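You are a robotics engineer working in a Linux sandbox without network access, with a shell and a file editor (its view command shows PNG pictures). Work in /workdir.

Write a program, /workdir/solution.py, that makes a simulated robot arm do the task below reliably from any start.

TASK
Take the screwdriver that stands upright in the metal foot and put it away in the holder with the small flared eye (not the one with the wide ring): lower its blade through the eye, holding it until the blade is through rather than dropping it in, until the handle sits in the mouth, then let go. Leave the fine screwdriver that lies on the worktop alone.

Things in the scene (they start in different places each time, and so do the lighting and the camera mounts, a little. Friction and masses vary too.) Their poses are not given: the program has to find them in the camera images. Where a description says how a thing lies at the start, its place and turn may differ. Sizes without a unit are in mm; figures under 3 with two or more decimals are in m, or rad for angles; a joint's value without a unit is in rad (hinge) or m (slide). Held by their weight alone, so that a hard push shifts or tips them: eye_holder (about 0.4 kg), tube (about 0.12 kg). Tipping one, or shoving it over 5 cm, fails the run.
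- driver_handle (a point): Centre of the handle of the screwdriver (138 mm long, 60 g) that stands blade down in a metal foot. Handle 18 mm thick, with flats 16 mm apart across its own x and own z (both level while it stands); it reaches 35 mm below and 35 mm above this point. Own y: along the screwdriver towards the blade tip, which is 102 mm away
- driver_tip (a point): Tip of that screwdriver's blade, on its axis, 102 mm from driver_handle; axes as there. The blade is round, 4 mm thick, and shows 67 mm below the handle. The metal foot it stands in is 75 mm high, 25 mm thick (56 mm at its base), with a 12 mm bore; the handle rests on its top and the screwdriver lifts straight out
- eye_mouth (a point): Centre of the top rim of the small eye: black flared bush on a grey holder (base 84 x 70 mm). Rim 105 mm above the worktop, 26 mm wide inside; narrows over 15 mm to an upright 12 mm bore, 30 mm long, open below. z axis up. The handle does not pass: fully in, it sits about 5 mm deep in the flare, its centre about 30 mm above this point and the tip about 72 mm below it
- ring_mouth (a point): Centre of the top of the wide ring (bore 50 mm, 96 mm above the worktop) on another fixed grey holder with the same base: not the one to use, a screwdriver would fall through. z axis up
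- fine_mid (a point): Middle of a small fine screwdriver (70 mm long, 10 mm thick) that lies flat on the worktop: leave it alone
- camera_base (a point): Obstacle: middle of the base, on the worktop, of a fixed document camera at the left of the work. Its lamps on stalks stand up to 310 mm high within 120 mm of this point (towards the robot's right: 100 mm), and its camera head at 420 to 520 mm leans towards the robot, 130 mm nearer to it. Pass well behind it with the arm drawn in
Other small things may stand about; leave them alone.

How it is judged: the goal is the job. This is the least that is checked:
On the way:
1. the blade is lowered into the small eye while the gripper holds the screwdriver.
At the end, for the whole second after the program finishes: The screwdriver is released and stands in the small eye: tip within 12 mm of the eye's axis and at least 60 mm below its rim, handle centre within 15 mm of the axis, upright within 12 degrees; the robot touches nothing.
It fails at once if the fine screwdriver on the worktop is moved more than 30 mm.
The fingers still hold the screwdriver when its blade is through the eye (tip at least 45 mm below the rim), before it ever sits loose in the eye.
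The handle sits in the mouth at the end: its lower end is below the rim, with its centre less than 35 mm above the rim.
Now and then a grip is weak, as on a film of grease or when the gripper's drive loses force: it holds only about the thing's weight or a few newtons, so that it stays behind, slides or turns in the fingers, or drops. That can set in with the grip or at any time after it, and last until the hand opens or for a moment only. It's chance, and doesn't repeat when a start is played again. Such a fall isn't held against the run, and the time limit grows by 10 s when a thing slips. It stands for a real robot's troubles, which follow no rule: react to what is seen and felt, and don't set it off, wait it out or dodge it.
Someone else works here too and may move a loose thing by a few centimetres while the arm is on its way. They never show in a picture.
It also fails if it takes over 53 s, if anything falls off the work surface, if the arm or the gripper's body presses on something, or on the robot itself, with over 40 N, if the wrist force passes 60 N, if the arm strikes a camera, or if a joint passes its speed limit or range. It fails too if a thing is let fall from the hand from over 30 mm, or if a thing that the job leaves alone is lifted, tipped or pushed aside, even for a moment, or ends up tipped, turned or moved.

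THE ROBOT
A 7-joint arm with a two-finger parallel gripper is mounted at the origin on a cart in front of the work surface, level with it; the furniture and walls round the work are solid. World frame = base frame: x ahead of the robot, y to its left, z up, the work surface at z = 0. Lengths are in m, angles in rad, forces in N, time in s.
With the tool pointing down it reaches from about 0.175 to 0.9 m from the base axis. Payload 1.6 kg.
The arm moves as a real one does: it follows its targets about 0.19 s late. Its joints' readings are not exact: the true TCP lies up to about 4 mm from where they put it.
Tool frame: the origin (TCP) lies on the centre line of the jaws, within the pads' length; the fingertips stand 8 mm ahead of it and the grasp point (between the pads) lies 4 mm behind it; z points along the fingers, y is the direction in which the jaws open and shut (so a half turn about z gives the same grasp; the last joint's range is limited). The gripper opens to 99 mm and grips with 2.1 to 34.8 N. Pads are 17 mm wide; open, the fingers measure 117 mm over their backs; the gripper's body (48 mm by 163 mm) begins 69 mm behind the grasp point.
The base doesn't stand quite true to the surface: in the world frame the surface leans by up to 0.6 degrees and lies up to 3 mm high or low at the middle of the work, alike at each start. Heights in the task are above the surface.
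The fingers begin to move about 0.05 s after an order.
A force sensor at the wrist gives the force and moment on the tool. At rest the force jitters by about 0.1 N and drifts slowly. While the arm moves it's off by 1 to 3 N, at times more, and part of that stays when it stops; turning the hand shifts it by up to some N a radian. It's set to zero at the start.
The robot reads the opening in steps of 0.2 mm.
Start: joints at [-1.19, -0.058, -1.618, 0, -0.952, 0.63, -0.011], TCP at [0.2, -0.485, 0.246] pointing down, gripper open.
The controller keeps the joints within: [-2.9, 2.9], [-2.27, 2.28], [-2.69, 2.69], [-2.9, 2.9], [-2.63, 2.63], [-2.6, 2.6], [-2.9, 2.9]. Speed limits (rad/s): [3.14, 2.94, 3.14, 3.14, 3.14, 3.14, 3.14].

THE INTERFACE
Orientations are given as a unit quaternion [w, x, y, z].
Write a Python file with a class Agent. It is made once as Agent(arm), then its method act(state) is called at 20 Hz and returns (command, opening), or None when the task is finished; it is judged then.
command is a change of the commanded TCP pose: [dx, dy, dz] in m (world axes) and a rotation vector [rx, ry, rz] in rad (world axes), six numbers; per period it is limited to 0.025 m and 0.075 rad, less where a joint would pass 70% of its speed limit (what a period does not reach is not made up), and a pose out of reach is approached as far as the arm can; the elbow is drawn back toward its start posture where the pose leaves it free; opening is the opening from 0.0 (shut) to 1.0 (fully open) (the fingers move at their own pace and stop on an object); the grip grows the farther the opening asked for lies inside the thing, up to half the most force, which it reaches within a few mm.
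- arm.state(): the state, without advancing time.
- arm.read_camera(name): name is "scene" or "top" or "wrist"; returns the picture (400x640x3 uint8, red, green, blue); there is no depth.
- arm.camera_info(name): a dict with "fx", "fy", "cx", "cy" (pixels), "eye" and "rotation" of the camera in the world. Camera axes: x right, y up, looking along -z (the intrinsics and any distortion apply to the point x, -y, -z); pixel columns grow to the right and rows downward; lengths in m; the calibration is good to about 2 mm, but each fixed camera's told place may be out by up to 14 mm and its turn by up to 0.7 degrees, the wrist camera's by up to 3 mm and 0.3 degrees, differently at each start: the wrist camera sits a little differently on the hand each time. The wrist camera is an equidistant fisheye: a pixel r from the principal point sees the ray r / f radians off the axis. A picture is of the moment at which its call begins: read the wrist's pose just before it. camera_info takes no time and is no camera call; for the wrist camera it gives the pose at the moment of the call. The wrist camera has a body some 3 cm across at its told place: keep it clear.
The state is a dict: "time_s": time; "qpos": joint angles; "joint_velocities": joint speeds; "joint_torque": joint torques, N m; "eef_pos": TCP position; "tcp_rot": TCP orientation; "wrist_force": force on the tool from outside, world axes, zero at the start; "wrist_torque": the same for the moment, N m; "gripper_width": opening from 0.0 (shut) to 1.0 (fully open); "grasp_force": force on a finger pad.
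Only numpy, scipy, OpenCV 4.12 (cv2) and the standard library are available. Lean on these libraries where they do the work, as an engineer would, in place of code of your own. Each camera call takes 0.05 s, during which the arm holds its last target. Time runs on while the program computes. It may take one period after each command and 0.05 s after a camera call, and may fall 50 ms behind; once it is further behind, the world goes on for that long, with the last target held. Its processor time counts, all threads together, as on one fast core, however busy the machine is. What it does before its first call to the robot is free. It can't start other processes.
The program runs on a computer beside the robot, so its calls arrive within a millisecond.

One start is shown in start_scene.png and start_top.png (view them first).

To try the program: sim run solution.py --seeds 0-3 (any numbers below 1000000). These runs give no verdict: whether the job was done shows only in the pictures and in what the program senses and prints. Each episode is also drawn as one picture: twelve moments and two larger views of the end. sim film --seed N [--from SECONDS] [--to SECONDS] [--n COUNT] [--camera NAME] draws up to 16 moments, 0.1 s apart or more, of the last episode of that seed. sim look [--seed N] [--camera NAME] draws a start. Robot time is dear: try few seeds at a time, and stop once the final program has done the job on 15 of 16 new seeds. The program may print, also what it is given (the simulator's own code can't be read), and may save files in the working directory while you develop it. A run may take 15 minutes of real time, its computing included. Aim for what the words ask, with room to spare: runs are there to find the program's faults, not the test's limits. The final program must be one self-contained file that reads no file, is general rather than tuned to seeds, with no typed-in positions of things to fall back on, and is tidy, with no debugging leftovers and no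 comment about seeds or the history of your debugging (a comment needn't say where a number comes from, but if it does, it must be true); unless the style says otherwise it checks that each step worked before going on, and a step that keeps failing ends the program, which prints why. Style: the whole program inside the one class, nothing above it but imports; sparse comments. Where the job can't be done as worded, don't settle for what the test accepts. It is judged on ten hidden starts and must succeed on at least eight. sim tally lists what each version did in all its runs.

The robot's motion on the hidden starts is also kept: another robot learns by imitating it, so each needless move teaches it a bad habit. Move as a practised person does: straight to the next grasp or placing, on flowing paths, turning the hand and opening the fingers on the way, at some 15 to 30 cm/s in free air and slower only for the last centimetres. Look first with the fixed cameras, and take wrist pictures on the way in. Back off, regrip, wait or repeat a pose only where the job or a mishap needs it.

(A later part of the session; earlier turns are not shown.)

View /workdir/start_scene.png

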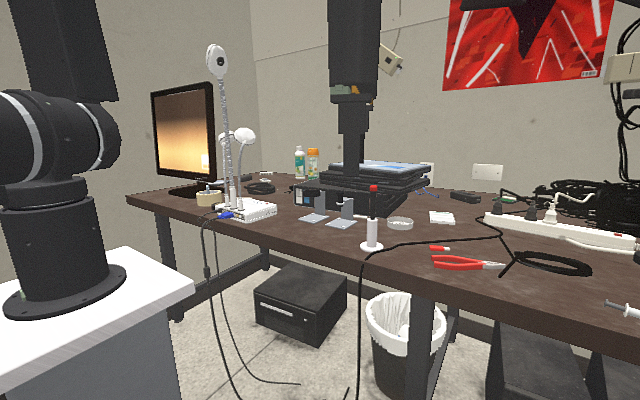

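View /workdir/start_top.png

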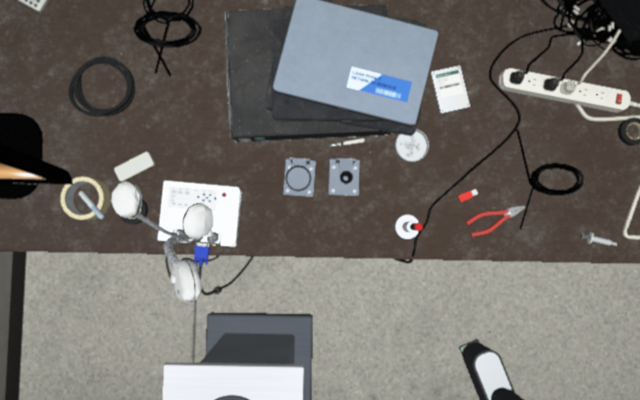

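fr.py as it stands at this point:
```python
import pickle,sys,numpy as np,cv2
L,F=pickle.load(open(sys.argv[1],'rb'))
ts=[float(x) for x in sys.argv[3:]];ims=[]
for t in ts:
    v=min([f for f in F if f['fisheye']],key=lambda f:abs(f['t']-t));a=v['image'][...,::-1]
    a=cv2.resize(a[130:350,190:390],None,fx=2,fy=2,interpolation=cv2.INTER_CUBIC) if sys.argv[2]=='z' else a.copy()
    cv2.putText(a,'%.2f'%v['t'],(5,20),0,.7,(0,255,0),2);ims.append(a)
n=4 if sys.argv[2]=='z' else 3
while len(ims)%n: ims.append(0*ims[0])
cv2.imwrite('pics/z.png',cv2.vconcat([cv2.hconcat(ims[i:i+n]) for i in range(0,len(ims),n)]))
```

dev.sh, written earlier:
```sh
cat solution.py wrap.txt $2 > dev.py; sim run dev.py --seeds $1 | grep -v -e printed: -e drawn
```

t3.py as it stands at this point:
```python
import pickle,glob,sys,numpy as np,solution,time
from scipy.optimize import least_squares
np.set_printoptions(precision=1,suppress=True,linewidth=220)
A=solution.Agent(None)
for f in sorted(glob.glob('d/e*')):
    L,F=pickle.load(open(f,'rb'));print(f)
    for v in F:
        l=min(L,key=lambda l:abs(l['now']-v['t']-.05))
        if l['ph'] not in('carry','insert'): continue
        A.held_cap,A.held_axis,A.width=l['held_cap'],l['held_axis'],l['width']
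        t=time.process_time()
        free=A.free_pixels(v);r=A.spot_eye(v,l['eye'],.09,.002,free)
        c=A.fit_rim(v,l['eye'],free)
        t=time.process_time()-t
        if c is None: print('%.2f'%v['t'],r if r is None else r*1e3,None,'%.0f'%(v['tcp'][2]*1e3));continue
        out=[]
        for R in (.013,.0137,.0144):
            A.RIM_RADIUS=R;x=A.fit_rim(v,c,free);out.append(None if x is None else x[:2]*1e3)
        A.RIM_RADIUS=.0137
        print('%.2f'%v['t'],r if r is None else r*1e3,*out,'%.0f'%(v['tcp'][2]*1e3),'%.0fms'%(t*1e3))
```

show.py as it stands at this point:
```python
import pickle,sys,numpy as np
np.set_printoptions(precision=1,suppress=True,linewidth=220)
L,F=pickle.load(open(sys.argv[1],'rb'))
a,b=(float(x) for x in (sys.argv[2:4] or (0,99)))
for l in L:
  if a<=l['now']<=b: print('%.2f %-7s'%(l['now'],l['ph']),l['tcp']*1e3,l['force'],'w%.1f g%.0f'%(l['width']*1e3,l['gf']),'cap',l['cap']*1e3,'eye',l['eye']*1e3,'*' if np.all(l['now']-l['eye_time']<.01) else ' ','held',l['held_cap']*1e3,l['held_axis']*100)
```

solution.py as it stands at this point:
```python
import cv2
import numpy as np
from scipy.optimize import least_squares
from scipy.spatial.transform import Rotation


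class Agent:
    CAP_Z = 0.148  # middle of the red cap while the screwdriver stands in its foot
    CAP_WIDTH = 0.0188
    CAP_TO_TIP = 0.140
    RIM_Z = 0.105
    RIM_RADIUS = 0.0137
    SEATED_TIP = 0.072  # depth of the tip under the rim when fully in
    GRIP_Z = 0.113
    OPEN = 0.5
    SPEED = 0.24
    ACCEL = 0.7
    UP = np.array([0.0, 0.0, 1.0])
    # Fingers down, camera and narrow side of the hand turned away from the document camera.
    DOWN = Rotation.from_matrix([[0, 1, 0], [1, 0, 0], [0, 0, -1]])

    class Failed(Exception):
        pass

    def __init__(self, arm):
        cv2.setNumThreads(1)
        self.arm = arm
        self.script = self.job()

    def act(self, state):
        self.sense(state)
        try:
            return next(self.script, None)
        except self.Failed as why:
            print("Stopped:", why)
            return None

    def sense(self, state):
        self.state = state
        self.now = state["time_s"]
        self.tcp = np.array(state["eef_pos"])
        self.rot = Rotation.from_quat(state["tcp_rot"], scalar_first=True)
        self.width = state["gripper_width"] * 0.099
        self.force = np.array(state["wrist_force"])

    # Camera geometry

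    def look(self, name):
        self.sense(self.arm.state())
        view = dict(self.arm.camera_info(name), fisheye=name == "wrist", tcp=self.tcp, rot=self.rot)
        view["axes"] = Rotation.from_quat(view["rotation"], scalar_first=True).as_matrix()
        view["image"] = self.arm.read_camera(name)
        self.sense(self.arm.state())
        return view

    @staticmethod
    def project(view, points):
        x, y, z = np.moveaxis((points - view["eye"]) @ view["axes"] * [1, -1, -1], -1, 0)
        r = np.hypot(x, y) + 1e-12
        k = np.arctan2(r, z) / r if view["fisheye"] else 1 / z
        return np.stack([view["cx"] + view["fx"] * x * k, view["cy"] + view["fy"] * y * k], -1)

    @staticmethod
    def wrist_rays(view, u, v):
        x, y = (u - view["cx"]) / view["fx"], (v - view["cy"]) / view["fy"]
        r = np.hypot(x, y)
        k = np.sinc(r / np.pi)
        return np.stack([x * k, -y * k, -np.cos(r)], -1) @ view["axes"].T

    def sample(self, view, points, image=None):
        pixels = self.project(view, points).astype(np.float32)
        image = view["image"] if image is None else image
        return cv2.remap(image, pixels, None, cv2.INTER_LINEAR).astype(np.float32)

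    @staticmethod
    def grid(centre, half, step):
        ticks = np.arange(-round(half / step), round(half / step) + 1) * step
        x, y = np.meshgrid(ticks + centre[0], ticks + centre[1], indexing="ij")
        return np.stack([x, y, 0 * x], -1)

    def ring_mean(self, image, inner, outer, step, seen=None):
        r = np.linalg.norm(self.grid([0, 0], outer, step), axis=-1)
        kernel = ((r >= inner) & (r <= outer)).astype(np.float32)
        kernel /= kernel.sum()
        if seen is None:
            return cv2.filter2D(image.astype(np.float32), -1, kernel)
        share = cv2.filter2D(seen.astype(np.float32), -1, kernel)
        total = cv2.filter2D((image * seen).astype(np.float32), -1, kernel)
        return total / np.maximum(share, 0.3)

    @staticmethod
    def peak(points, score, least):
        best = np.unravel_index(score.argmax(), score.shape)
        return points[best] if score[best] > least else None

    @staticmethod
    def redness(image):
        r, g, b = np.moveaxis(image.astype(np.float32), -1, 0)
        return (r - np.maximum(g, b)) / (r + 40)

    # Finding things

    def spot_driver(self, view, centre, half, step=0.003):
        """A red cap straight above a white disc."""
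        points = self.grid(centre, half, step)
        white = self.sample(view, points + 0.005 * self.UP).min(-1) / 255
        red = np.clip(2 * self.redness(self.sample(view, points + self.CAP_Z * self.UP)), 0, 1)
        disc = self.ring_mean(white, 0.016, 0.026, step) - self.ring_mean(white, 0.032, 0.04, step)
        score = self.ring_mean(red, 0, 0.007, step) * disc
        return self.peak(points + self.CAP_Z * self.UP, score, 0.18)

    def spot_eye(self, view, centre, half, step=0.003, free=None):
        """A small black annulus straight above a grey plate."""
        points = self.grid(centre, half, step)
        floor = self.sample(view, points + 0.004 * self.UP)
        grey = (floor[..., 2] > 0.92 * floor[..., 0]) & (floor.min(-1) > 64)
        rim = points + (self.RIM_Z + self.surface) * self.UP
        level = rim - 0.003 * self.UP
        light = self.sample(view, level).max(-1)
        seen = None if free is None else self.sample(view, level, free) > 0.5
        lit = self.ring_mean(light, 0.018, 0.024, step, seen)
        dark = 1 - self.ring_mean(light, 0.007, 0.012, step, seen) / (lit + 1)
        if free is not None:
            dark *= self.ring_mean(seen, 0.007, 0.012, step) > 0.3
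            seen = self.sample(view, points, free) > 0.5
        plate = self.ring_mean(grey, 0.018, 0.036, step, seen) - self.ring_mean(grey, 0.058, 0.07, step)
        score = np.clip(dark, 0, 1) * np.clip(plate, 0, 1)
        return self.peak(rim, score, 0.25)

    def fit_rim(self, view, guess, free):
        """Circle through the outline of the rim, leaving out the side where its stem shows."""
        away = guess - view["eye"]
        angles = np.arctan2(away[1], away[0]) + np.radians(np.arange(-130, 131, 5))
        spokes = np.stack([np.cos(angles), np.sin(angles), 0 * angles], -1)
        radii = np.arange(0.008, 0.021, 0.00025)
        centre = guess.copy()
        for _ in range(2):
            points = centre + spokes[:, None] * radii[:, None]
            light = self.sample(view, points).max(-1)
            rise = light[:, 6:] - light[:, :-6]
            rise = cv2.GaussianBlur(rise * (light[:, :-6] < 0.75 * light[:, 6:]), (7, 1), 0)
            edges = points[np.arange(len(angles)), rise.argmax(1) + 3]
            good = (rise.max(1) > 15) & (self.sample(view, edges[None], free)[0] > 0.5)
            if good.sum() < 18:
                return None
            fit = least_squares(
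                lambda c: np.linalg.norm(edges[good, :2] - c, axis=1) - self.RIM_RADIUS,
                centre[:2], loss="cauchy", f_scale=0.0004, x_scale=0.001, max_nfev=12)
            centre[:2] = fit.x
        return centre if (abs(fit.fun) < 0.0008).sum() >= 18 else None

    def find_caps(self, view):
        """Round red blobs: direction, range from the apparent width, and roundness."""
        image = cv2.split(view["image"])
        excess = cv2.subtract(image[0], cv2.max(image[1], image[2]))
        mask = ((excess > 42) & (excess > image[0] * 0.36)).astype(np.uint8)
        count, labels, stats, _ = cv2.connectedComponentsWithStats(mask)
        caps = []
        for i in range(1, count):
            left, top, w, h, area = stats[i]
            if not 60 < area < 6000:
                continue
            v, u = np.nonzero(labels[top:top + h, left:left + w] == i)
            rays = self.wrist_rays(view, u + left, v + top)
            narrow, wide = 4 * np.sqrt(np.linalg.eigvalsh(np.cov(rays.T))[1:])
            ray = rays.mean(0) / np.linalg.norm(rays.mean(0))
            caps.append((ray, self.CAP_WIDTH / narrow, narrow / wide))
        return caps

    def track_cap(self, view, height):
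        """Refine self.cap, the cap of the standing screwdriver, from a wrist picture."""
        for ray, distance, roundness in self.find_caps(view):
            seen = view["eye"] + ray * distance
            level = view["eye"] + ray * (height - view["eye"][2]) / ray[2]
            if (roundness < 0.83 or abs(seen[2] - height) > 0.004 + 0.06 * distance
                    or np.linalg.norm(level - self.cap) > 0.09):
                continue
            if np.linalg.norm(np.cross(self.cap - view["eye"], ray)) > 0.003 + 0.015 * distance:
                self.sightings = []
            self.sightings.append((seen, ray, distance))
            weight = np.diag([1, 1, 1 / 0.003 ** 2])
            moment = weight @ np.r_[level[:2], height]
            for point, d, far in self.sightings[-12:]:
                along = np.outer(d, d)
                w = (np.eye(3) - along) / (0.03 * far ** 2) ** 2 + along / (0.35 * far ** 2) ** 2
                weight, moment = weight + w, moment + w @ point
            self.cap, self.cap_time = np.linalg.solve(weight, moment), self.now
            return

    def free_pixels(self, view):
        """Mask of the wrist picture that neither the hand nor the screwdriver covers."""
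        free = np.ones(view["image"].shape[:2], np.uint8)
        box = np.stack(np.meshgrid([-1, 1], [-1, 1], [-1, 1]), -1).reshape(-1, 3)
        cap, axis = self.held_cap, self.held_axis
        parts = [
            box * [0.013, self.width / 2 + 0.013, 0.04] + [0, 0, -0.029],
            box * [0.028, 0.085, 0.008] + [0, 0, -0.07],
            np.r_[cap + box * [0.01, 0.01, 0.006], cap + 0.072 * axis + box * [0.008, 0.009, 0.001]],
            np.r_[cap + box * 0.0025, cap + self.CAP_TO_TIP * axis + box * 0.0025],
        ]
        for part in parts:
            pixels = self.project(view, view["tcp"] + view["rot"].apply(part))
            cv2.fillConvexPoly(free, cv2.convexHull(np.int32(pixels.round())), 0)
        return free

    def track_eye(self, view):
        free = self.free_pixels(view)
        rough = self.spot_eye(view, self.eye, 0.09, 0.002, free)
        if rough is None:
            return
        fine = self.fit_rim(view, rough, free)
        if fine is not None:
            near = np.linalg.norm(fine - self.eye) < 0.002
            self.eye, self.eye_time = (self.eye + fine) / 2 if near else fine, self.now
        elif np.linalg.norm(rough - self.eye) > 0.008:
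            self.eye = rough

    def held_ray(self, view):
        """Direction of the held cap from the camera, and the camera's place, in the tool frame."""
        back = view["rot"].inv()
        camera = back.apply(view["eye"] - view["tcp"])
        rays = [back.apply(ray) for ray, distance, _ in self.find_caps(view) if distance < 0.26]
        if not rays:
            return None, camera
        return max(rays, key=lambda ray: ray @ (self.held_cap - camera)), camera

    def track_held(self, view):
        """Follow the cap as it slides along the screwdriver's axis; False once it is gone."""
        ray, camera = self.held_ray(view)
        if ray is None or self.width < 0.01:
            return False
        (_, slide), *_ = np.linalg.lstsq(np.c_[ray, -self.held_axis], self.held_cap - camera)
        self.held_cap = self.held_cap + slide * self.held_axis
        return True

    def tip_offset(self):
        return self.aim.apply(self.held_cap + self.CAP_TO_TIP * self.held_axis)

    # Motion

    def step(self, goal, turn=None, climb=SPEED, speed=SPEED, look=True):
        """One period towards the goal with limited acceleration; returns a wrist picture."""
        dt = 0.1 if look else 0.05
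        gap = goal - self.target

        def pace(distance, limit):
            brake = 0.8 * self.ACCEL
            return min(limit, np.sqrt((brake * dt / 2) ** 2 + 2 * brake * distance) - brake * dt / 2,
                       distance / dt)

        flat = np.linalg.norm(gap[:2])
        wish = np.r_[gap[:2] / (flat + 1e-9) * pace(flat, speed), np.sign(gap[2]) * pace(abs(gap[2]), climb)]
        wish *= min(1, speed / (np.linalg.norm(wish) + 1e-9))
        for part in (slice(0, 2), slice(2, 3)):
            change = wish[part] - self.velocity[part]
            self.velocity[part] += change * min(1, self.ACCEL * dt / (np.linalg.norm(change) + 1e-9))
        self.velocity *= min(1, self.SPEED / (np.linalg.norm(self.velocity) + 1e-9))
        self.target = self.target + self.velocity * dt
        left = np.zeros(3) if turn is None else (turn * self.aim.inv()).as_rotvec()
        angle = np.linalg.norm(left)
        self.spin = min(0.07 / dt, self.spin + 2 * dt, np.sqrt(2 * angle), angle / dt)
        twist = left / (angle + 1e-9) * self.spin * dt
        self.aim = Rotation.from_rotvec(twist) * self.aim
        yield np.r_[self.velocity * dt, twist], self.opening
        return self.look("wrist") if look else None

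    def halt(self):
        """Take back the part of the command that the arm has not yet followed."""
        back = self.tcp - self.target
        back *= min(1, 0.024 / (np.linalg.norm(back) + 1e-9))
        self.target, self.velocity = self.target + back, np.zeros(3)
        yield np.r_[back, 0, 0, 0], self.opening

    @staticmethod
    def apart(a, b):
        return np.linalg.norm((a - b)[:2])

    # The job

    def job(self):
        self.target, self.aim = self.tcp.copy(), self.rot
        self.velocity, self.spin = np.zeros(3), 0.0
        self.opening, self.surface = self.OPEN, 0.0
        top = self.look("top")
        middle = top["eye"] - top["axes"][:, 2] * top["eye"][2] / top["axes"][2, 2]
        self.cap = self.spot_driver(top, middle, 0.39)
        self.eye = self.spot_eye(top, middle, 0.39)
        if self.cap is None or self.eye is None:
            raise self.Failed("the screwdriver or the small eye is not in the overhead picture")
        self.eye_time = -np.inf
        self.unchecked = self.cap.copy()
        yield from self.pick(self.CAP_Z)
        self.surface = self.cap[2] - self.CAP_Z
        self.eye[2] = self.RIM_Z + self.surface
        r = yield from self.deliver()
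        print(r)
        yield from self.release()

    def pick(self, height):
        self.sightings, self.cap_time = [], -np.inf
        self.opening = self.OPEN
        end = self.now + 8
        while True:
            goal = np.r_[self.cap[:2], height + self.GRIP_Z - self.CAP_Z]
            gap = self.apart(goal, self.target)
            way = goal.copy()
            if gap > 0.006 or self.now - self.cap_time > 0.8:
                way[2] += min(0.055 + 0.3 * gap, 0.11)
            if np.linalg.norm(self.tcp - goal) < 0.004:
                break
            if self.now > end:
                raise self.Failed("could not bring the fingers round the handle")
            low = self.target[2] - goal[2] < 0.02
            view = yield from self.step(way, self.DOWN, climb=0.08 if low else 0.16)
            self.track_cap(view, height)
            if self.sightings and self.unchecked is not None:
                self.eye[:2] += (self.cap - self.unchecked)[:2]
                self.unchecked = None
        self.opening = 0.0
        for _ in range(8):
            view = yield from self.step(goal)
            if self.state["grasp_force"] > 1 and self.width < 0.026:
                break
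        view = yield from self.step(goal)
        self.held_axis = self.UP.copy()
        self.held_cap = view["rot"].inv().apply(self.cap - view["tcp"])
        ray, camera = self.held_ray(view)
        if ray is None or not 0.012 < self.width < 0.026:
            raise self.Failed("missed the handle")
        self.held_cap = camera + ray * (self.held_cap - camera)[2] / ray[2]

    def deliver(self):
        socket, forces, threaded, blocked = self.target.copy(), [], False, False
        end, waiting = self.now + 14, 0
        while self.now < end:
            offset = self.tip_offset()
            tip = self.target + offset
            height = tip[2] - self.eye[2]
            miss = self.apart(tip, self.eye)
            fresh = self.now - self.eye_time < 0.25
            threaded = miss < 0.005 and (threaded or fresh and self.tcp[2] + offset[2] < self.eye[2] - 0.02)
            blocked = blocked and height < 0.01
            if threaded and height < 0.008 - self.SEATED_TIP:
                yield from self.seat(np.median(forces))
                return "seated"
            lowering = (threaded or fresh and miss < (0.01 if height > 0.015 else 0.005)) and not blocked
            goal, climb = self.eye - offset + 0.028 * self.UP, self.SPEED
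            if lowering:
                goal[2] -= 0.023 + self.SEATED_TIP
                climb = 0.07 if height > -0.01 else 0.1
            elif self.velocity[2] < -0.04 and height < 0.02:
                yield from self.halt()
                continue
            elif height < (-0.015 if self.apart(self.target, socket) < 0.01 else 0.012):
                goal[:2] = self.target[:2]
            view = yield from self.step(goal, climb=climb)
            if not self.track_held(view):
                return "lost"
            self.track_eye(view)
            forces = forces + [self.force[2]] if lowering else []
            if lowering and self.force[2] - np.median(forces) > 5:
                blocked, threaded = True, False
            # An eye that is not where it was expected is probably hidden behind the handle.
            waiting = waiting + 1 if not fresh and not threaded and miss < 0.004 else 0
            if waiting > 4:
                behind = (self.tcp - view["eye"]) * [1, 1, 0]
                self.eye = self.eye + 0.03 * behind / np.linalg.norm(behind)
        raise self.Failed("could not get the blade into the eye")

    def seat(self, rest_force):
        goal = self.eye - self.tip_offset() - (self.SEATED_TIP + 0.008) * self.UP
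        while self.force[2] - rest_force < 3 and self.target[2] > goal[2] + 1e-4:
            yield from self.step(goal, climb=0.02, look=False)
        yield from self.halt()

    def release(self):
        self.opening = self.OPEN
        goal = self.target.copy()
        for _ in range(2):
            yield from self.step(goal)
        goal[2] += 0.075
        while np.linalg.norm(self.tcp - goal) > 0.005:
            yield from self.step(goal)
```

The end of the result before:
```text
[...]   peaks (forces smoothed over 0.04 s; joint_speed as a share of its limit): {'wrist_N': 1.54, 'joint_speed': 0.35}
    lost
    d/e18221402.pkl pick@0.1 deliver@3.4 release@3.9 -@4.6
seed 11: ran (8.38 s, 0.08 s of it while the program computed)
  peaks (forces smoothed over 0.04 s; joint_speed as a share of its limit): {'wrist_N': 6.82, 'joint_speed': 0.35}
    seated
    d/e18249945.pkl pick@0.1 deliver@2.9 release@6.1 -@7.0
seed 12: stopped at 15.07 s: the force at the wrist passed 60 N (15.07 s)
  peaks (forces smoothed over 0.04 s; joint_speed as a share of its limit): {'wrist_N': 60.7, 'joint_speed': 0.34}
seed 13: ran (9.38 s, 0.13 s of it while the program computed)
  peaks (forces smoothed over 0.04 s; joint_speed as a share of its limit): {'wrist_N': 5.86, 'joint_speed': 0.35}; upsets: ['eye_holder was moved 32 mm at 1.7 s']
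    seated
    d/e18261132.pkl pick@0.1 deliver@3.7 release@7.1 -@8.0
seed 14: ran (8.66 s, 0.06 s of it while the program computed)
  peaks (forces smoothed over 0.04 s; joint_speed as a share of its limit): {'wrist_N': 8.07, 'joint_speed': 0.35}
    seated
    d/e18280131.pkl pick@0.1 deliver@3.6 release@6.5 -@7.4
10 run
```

```bash
cd /workdir; python3 show.py d/e18221402.pkl 2.5 5 | cut -c1-170; python3 fr.py d/e18221402.pkl z 3 3.2 3.3 3.5 3.6 3.7 3.8 4.5; ls pics; df -h . | tail -1
```

View /workdir/pics/z.png

```bash
cd /workdir; cp pics/film_*_12.png pics/y.png
```

View /workdir/pics/y.png

```text
2.50 pick    [ 550.9 -184.1  164.8] [0.8 0.5 1.5] w49.6 g0 cap [ 552.5 -180.1  148.8] eye [ 529.9 -418.7  105. ]   held [0. 0. 0.] [0. 0. 0.]
2.60 pick    [ 551.6 -182.6  151.6] [ 0.5 -0.1  0.7] w49.6 g0 cap [ 552.4 -180.1  149. ] eye [ 529.9 -418.7  105. ]   held [0. 0. 0.] [0. 0. 0.]
2.70 pick    [ 550.9 -182.   136. ] [ 0.1  0.1 -0.4] w49.6 g0 cap [ 552.3 -180.2  149. ] eye [ 529.9 -418.7  105. ]   held [0. 0. 0.] [0. 0. 0.]
2.80 pick    [ 550.3 -181.6  123.8] [-0.2  0.9 -0.9] w49.6 g0 cap [ 552.2 -180.2  149. ] eye [ 529.9 -418.7  105. ]   held [0. 0. 0.] [0. 0. 0.]
2.90 pick    [ 550.6 -181.6  116.8] [ 0.4  0.  -0.7] w49.6 g0 cap [ 552.1 -180.2  148.8] eye [ 529.9 -418.7  105. ]   held [0. 0. 0.] [0. 0. 0.]
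3.00 pick    [ 551.  -181.6  114.6] [ 0.1  0.4 -0.3] w49.6 g0 cap [ 552.1 -180.   148.6] eye [ 529.9 -418.7  105. ]   held [0. 0. 0.] [0. 0. 0.]
3.10 pick    [ 551.5 -181.7  114.4] [-0.1 -0.   0.2] w43.7 g0 cap [ 552.1 -180.   148.6] eye [ 529.9 -418.7  105. ]   held [0. 0. 0.] [0. 0. 0.]
3.20 pick    [ 551.5 -181.5  114.1] [-0.4 -0.1  0.2] w20.4 g0 cap [ 552.1 -180.   148.6] eye [ 529.9 -418.7  105. ]   held [0. 0. 0.] [0. 0. 0.]
3.30 pick    [ 551.6 -181.5  114.1] [-0.3 -0.1  1.6] w19.1 g17 cap [ 552.1 -180.   148.6] eye [ 529.9 -418.7  105. ]   held [0. 0. 0.] [0. 0. 0.]
3.40 deliver [ 551.6 -181.5  114. ] [ 0.  -0.1  0.8] w16.9 g17 cap [ 552.1 -180.   148.6] eye [ 529.9 -418.7  105.6]   held [  1.9   2.3 -34.5] [  0.   0. 100.]
3.50 deliver [ 551.5 -181.4  114. ] [ 0.2 -0.1 -0.3] w17.0 g2 cap [ 552.1 -180.   148.6] eye [ 529.9 -418.7  105.6]   held [  1.9   2.3 -34.7] [  0.   0. 100.]
3.60 deliver [ 550.3 -181.   117.1] [ 0.1 -0.  -1.3] w17.0 g2 cap [ 552.1 -180.   148.6] eye [ 529.9 -418.7  105.6]   held [  1.9   2.3 -33.2] [  0.   0. 100.]
3.70 deliver [ 550.2 -181.   128. ] [-0.7  0.1  0.3] w17.0 g2 cap [ 552.1 -180.   148.6] eye [ 529.9 -418.7  105.6]   held [  1.9   2.3 -26.2] [  0.   0. 100.]
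3.80 deliver [ 551.  -181.3  146.5] [ 0.  -1.2  0.5] w16.9 g2 cap [ 552.1 -180.   148.6] eye [ 529.9 -418.7  105.6]   held [  1.9   2.3 -11.4] [  0.   0. 100.]
3.90 release [ 552.  -181.6  169.5] [ 0.1 -0.   0.5] w2.8 g0 cap [ 552.1 -180.   148.6] eye [ 529.9 -418.7  105.6]   held [  1.9   2.3 -11.4] [  0.   0. 100.]
4.00 release [ 552.6 -181.8  193.1] [ 0.7  0.8 -0.4] w6.8 g0 cap [ 552.1 -180.   148.6] eye [ 529.9 -418.7  105.6]   held [  1.9   2.3 -11.4] [  0.   0. 100.]
4.10 release [ 552.8 -181.9  212.4] [ 0.7  1.7 -0.4] w30.1 g0 cap [ 552.1 -180.   148.6] eye [ 529.9 -418.7  105.6]   held [  1.9   2.3 -11.4] [  0.   0. 100.]
4.20 release [ 551.9 -181.6  225.4] [-0.   0.8 -0.3] w46.9 g0 cap [ 552.1 -180.   148.6] eye [ 529.9 -418.7  105.6]   held [  1.9   2.3 -11.4] [  0.   0. 100.]
4.30 release [ 551.  -181.3  238.8] [-0.8  0.7  0.3] w49.2 g0 cap [ 552.1 -180.   148.6] eye [ 529.9 -418.7  105.6]   held [  1.9   2.3 -11.4] [  0.   0. 100.]
4.40 release [ 551.5 -181.4  254.5] [-0.3  0.   0.2] w49.4 g0 cap [ 552.1 -180.   148.6] eye [ 529.9 -418.7  105.6]   held [  1.9   2.3 -11.4] [  0.   0. 100.]
4.50 release [ 552.  -181.6  267.6] [-1.1 -0.7  0.2] w49.6 g0 cap [ 552.1 -180.   148.6] eye [ 529.9 -418.7  105.6]   held [  1.9   2.3 -11.4] [  0.   0. 100.]
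4.60 -       [ 551.9 -181.6  274.9] [ 0.5 -1.   0.1] w49.6 g0 cap [ 552.1 -180.   148.6] eye [ 529.9 -418.7  105.6]   held [  1.9   2.3 -11.4] [  0.   0. 100.]
film_17_10.png
film_17_11.png
film_17_12.png
film_17_13.png
film_17_14.png
film_17_5.png
film_17_6.png
film_17_7.png
film_17_8.png
film_17_9.png
film_4_2.png
film_4_3.png
film_7_2.png
film_7_3.png
film_7_4.png
look_9.png
z.png
/dev/vda        252G  3.2G   78G   4% /
```

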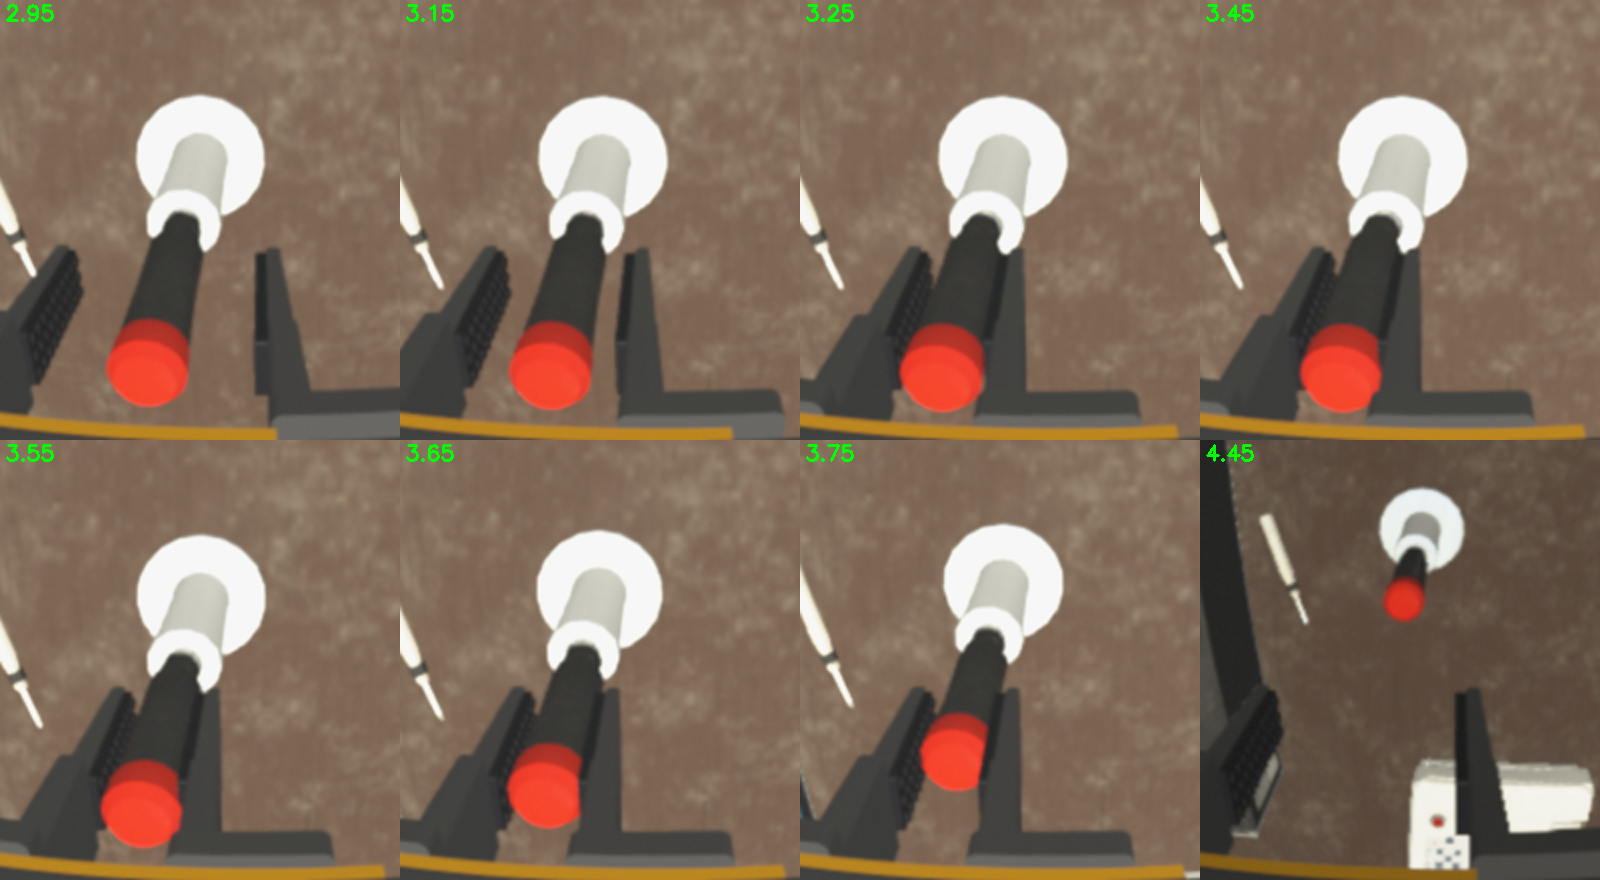

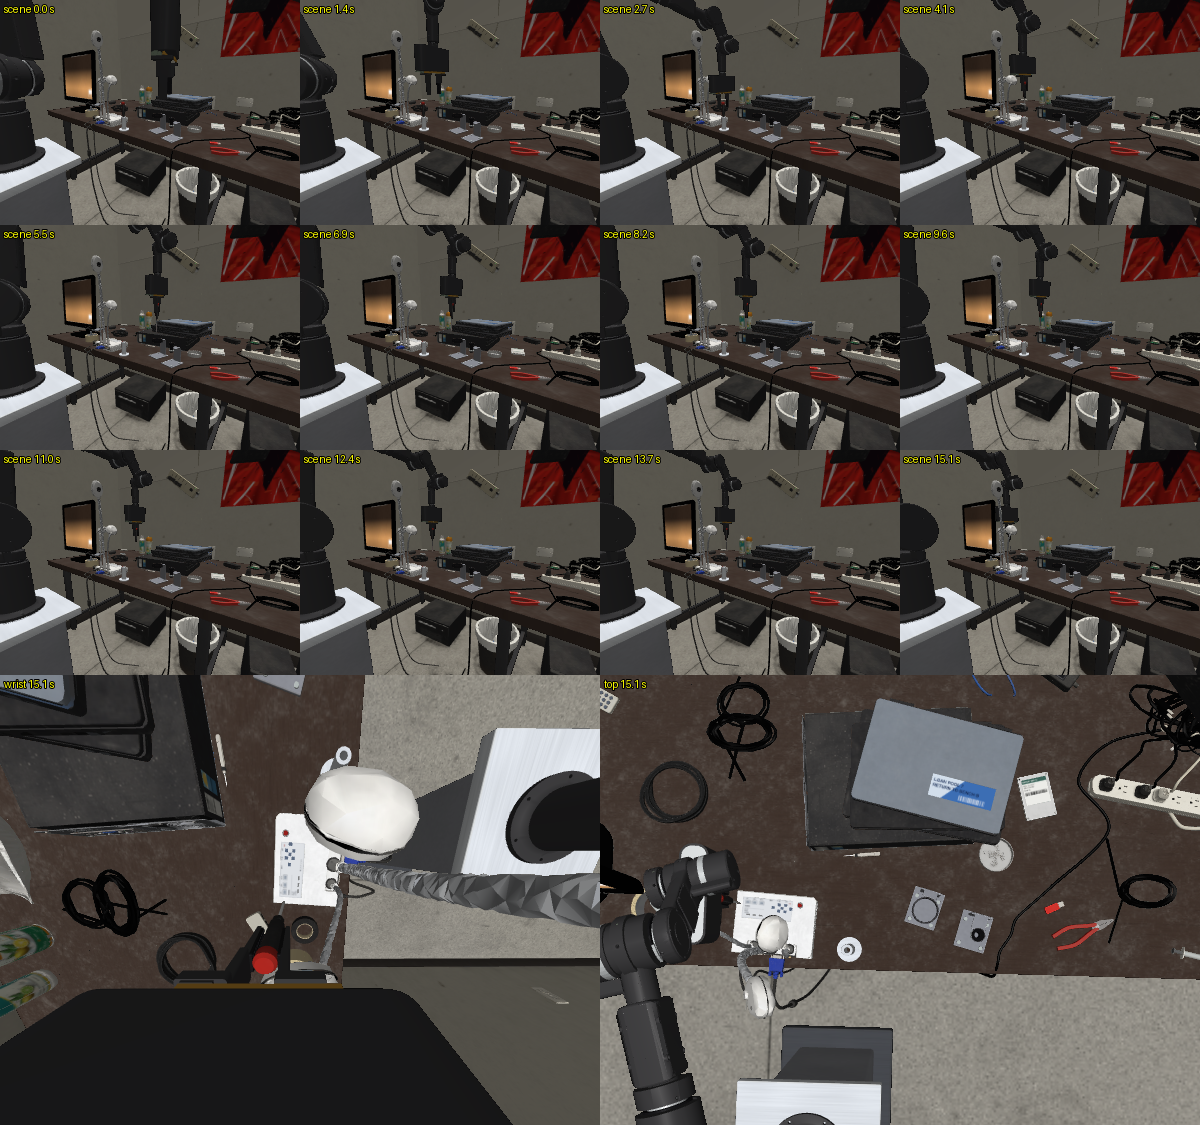

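```bash
cd /workdir; mkdir -p old; mv d/* old/; rm old/e18261619.pkl
python3 - <<'E'
s=open('wrap.txt').read()
s=s.replace("s.L=[]; s.F=[]","s.L=[]; s.n='d/e%d'%(time.time_ns()//10**6%10**7); os.mkdir(s.n); s.f=open(s.n+'/log','wb',0); s.k=0")
s=s.replace("s.F.append(dict(v,t=s.now-.05)); return v","s.k+=1; pickle.dump(dict(v,t=s.now-.05),open(s.n+'/f%04d'%s.k,'wb')); return v")
s=s.replace("s.L.append(d)","s.L.append(d); pickle.dump(d,s.f)")
s=s.replace("n='d/e%d.pkl'%(time.time_ns()//10**6%10**8); print(n,","print(s.n,").replace("            pickle.dump((s.L,s.F),open(n,'wb'))\n","")
open('wrap.txt','w').write(s)
open('ld.py','w').write('''import pickle,glob
def load(n):
    if n.endswith('pkl'): return pickle.load(open(n,'rb'))
    f=open(n+'/log','rb');L=[]
    try:
        while 1: L.append(pickle.load(f))
    except EOFError: pass
    return L,[pickle.load(open(x,'rb')) for x in sorted(glob.glob(n+'/f*'))]
''')
for f in('show.py','fr.py'):
    s=open(f).read().replace("pickle.load(open(sys.argv[1],'rb'))","__import__('ld').load(sys.argv[1])");open(f,'w').write(s)
s=open('solution.py').read()
s=s.replace("self.now + 14, 0","self.now + 3.5, 0");open('solution.py','w').write(s)
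E
sh dev.sh 12; python3 show.py d/e* 0 0.3;python3 show.py d/e* 3 7 | cut -c1-135;  python3 fr.py d/e* f 3.5 3.8 4.1 4.4 4.7 5
```

View /workdir/pics/z.png

```text
seed 12: ran (8.31 s, 0.06 s of it while the program computed)
  peaks (forces smoothed over 0.04 s; joint_speed as a share of its limit): {'wrist_N': 2.32, 'joint_speed': 0.34}
    Stopped: could not get the blade into the eye
    d/e8316751 pick@0.1 deliver@3.4 -@7.0
1 run
0.05 pick    [ 200.4 -484.8  246. ] [-0.1 -0.1 -0. ] w98.9 g0 cap [445.  -69.5 148. ] eye [ 484.  -339.5  105. ]   held [0. 0. 0.] [0. 0. 0.]
0.21 pick    [ 200.6 -484.7  245.7] [ 0.4 -0.2  0.3] w93.1 g0 cap [445.  -69.5 148. ] eye [ 484.  -339.5  105. ]   held [0. 0. 0.] [0. 0. 0.]
3.01 pick    [447.1 -78.3 114.8] [-0.2 -0.1 -0.3] w49.6 g0 cap [447.4 -76.8 145.9] eye [ 487.8 -348.2  105. ]   held [0. 0. 0.] [0. 0. 
3.11 pick    [447.7 -78.  114.5] [-0.2  0.  -0.1] w43.7 g0 cap [447.4 -76.8 145.9] eye [ 487.8 -348.2  105. ]   held [0. 0. 0.] [0. 0. 
3.21 pick    [447.8 -77.7 114.2] [-1.5  0.2  0.3] w20.4 g0 cap [447.4 -76.8 145.9] eye [ 487.8 -348.2  105. ]   held [0. 0. 0.] [0. 0. 
3.31 pick    [447.9 -77.6 114.2] [-0.4 -0.   1.7] w17.4 g17 cap [447.4 -76.8 145.9] eye [ 487.8 -348.2  105. ]   held [0. 0. 0.] [0. 0.
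3.41 deliver [447.9 -77.6 114.1] [-0.4 -0.1  2.3] w17.4 g17 cap [447.4 -76.8 145.9] eye [ 487.8 -348.2  102.9]   held [  0.6   2.3 -31.
3.51 deliver [447.9 -77.6 114.2] [-0.1 -0.2 -0.2] w17.4 g17 cap [447.4 -76.8 145.9] eye [ 487.8 -348.2  102.9]   held [  0.6   2.3 -31.
3.61 deliver [446.1 -77.2 117. ] [-0.5  0.3 -1.7] w17.4 g17 cap [447.4 -76.8 145.9] eye [ 487.8 -348.2  102.9]   held [  0.6   2.3 -31.
3.71 deliver [446.1 -77.2 127.9] [-0.1 -0.  -1.4] w17.4 g17 cap [447.4 -76.8 145.9] eye [ 487.8 -348.2  102.9]   held [  0.6   2.3 -31.
3.81 deliver [447.2 -77.4 146.4] [-1.2 -0.5 -1.6] w17.4 g17 cap [447.4 -76.8 145.9] eye [ 487.8 -348.2  102.9]   held [  0.6   2.3 -31.
3.91 deliver [448.3 -77.6 169.3] [ 0.2  1.7 -2.3] w17.4 g17 cap [447.4 -76.8 145.9] eye [ 487.8 -348.2  102.9]   held [  0.6   2.3 -31.
4.01 deliver [449.1 -78.  192.4] [1.3 1.8 0.7] w17.4 g17 cap [447.4 -76.8 145.9] eye [ 487.8 -348.2  102.9]   held [  0.6   2.3 -31.7] 
4.11 deliver [450.1 -82.3 211.7] [-0.4  2.1  0. ] w17.4 g17 cap [447.4 -76.8 145.9] eye [ 541.8 -268.2  102.9]   held [  0.6   2.3 -31.
4.21 deliver [451.6 -92.7 225.4] [-0.8  2.1 -1.2] w17.4 g17 cap [447.4 -76.8 145.9] eye [ 545.1 -243.   102.9] * held [  0.6   2.3 -31.
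4.31 deliver [ 456.3 -107.8  235. ] [-2.1  2.2 -0.7] w17.4 g17 cap [447.4 -76.8 145.9] eye [ 545.1 -243.6  102.9] * held [  0.6   2.3 -
4.41 deliver [ 466.4 -126.   240.1] [-0.   1.1 -1.1] w17.4 g17 cap [447.4 -76.8 145.9] eye [ 545.2 -244.5  102.9] * held [  0.6   2.3 -
4.51 deliver [ 478.5 -145.4  241.3] [-0.1 -0.2 -0. ] w17.4 g17 cap [447.4 -76.8 145.9] eye [ 545.2 -244.5  102.9]   held [  0.6   2.3 -
4.61 deliver [ 491.  -165.2  241.1] [-0.7  0.7 -0.9] w17.4 g17 cap [447.4 -76.8 145.9] eye [ 545.2 -244.5  102.9]   held [  0.6   2.3 -
4.71 deliver [ 503.9 -185.1  240.9] [-0.2  0.2 -0.9] w17.4 g17 cap [447.4 -76.8 145.9] eye [ 545.2 -244.5  102.9]   held [  0.6   2.3 -
4.81 deliver [ 516.6 -204.5  240.7] [-0.6  0.4 -1.5] w17.4 g17 cap [447.4 -76.8 145.9] eye [ 545.2 -244.5  102.9]   held [  0.6   2.3 -
4.91 deliver [ 527.3 -221.   240.1] [-0.1  0.5 -1.2] w17.4 g17 cap [447.4 -76.8 145.9] eye [ 545.2 -244.5  102.9]   held [  0.6   2.3 -
5.01 deliver [ 535.1 -233.3  239.4] [ 0.3  0.2 -0.7] w17.4 g17 cap [447.4 -76.8 145.9] eye [ 545.2 -244.5  102.9]   held [  0.6   2.3 -
5.11 deliver [ 539.9 -240.9  239. ] [-0.6 -0.5 -1.1] w17.4 g17 cap [447.4 -76.8 145.9] eye [ 561.2 -230.5  102.9]   held [  0.6   2.3 -
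5.21 deliver [ 541.9 -243.5  239.1] [-0.7  0.4 -1. ] w17.4 g17 cap [447.4 -76.8 145.9] eye [ 545.2 -226.5  102.9]   held [  0.6   2.3 -
5.31 deliver [ 545.2 -242.2  240. ] [-0.6 -0.4 -0.5] w17.4 g17 cap [447.4 -76.8 145.9] eye [ 545.2 -226.5  102.9]   held [  0.6   2.3 -
5.41 deliver [ 546.9 -236.9  240. ] [-0.   0.4 -1. ] w17.4 g17 cap [447.4 -76.8 145.9] eye [ 545.2 -226.5  102.9]   held [  0.6   2.3 -
5.51 deliver [ 544.9 -231.3  239.6] [-0.2  0.6 -0.5] w17.4 g17 cap [447.4 -76.8 145.9] eye [ 545.2 -226.5  102.9]   held [  0.6   2.3 -
5.61 deliver [ 543.4 -228.6  240.2] [-0.4  0.  -1.2] w17.4 g17 cap [447.4 -76.8 145.9] eye [ 545.2 -226.5  102.9]   held [  0.6   2.3 -
5.71 deliver [ 543.3 -228.1  240.4] [-0.1  0.1 -0.9] w17.4 g17 cap [447.4 -76.8 145.9] eye [ 545.2 -226.5  102.9]   held [  0.6   2.3 -
5.81 deliver [ 543.1 -228.   240.1] [-0.3  0.2 -0.6] w17.4 g17 cap [447.4 -76.8 145.9] eye [ 545.2 -226.5  102.9]   held [  0.6   2.3 -
5.91 deliver [ 543.  -228.   239.6] [-0.2  0.1 -0.8] w17.4 g17 cap [447.4 -76.8 145.9] eye [ 553.5 -197.7  102.9]   held [  0.6   2.3 -
6.01 deliver [ 543.1 -227.4  239.3] [-0.4 -0.5 -0.7] w17.4 g17 cap [447.4 -76.8 145.9] eye [ 553.5 -197.7  102.9]   held [  0.6   2.3 -
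6.11 deliver [ 544.4 -223.   238.7] [-0.1 -1.5  0.2] w17.4 g17 cap [447.4 -76.8 145.9] eye [ 553.5 -197.7  102.9]   held [  0.6   2.3 -
6.21 deliver [ 547.  -213.6  238.6] [-0.8  0.7 -0. ] w17.4 g17 cap [447.4 -76.8 145.9] eye [ 553.5 -197.7  102.9]   held [  0.6   2.3 -
6.31 deliver [ 549.6 -204.8  239. ] [-0.4  0.3 -0.9] w17.4 g17 cap [447.4 -76.8 145.9] eye [ 553.5 -197.7  102.9]   held [  0.6   2.3 -
6.41 deliver [ 550.9 -200.5  239.3] [ 0.2  0.1 -0.9] w17.4 g17 cap [447.4 -76.8 145.9] eye [ 553.5 -197.7  102.9]   held [  0.6   2.3 -
6.51 deliver [ 551.3 -199.3  239.3] [-0.3 -0.2 -0.8] w17.4 g17 cap [447.4 -76.8 145.9] eye [ 553.5 -197.7  102.9]   held [  0.6   2.3 -
6.61 deliver [ 551.3 -199.1  239.2] [-0.2 -0.  -0.7] w17.4 g17 cap [447.4 -76.8 145.9] eye [ 553.5 -197.7  102.9]   held [  0.6   2.3 -
6.71 deliver [ 551.3 -199.1  239.2] [-0.2 -0.2 -0.5] w17.4 g17 cap [447.4 -76.8 145.9] eye [ 561.9 -168.9  102.9]   held [  0.6   2.3 -
6.81 deliver [ 551.4 -198.5  239.2] [-0.3 -0.5 -0.1] w17.4 g17 cap [447.4 -76.8 145.9] eye [ 561.9 -168.9  102.9]   held [  0.6   2.3 -
6.91 deliver [ 552.7 -194.1  239.1] [-0.6  0.3  0.2] w17.4 g17 cap [447.4 -76.8 145.9] eye [ 561.9 -168.9  102.9]   held [  0.6   2.3 -
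```

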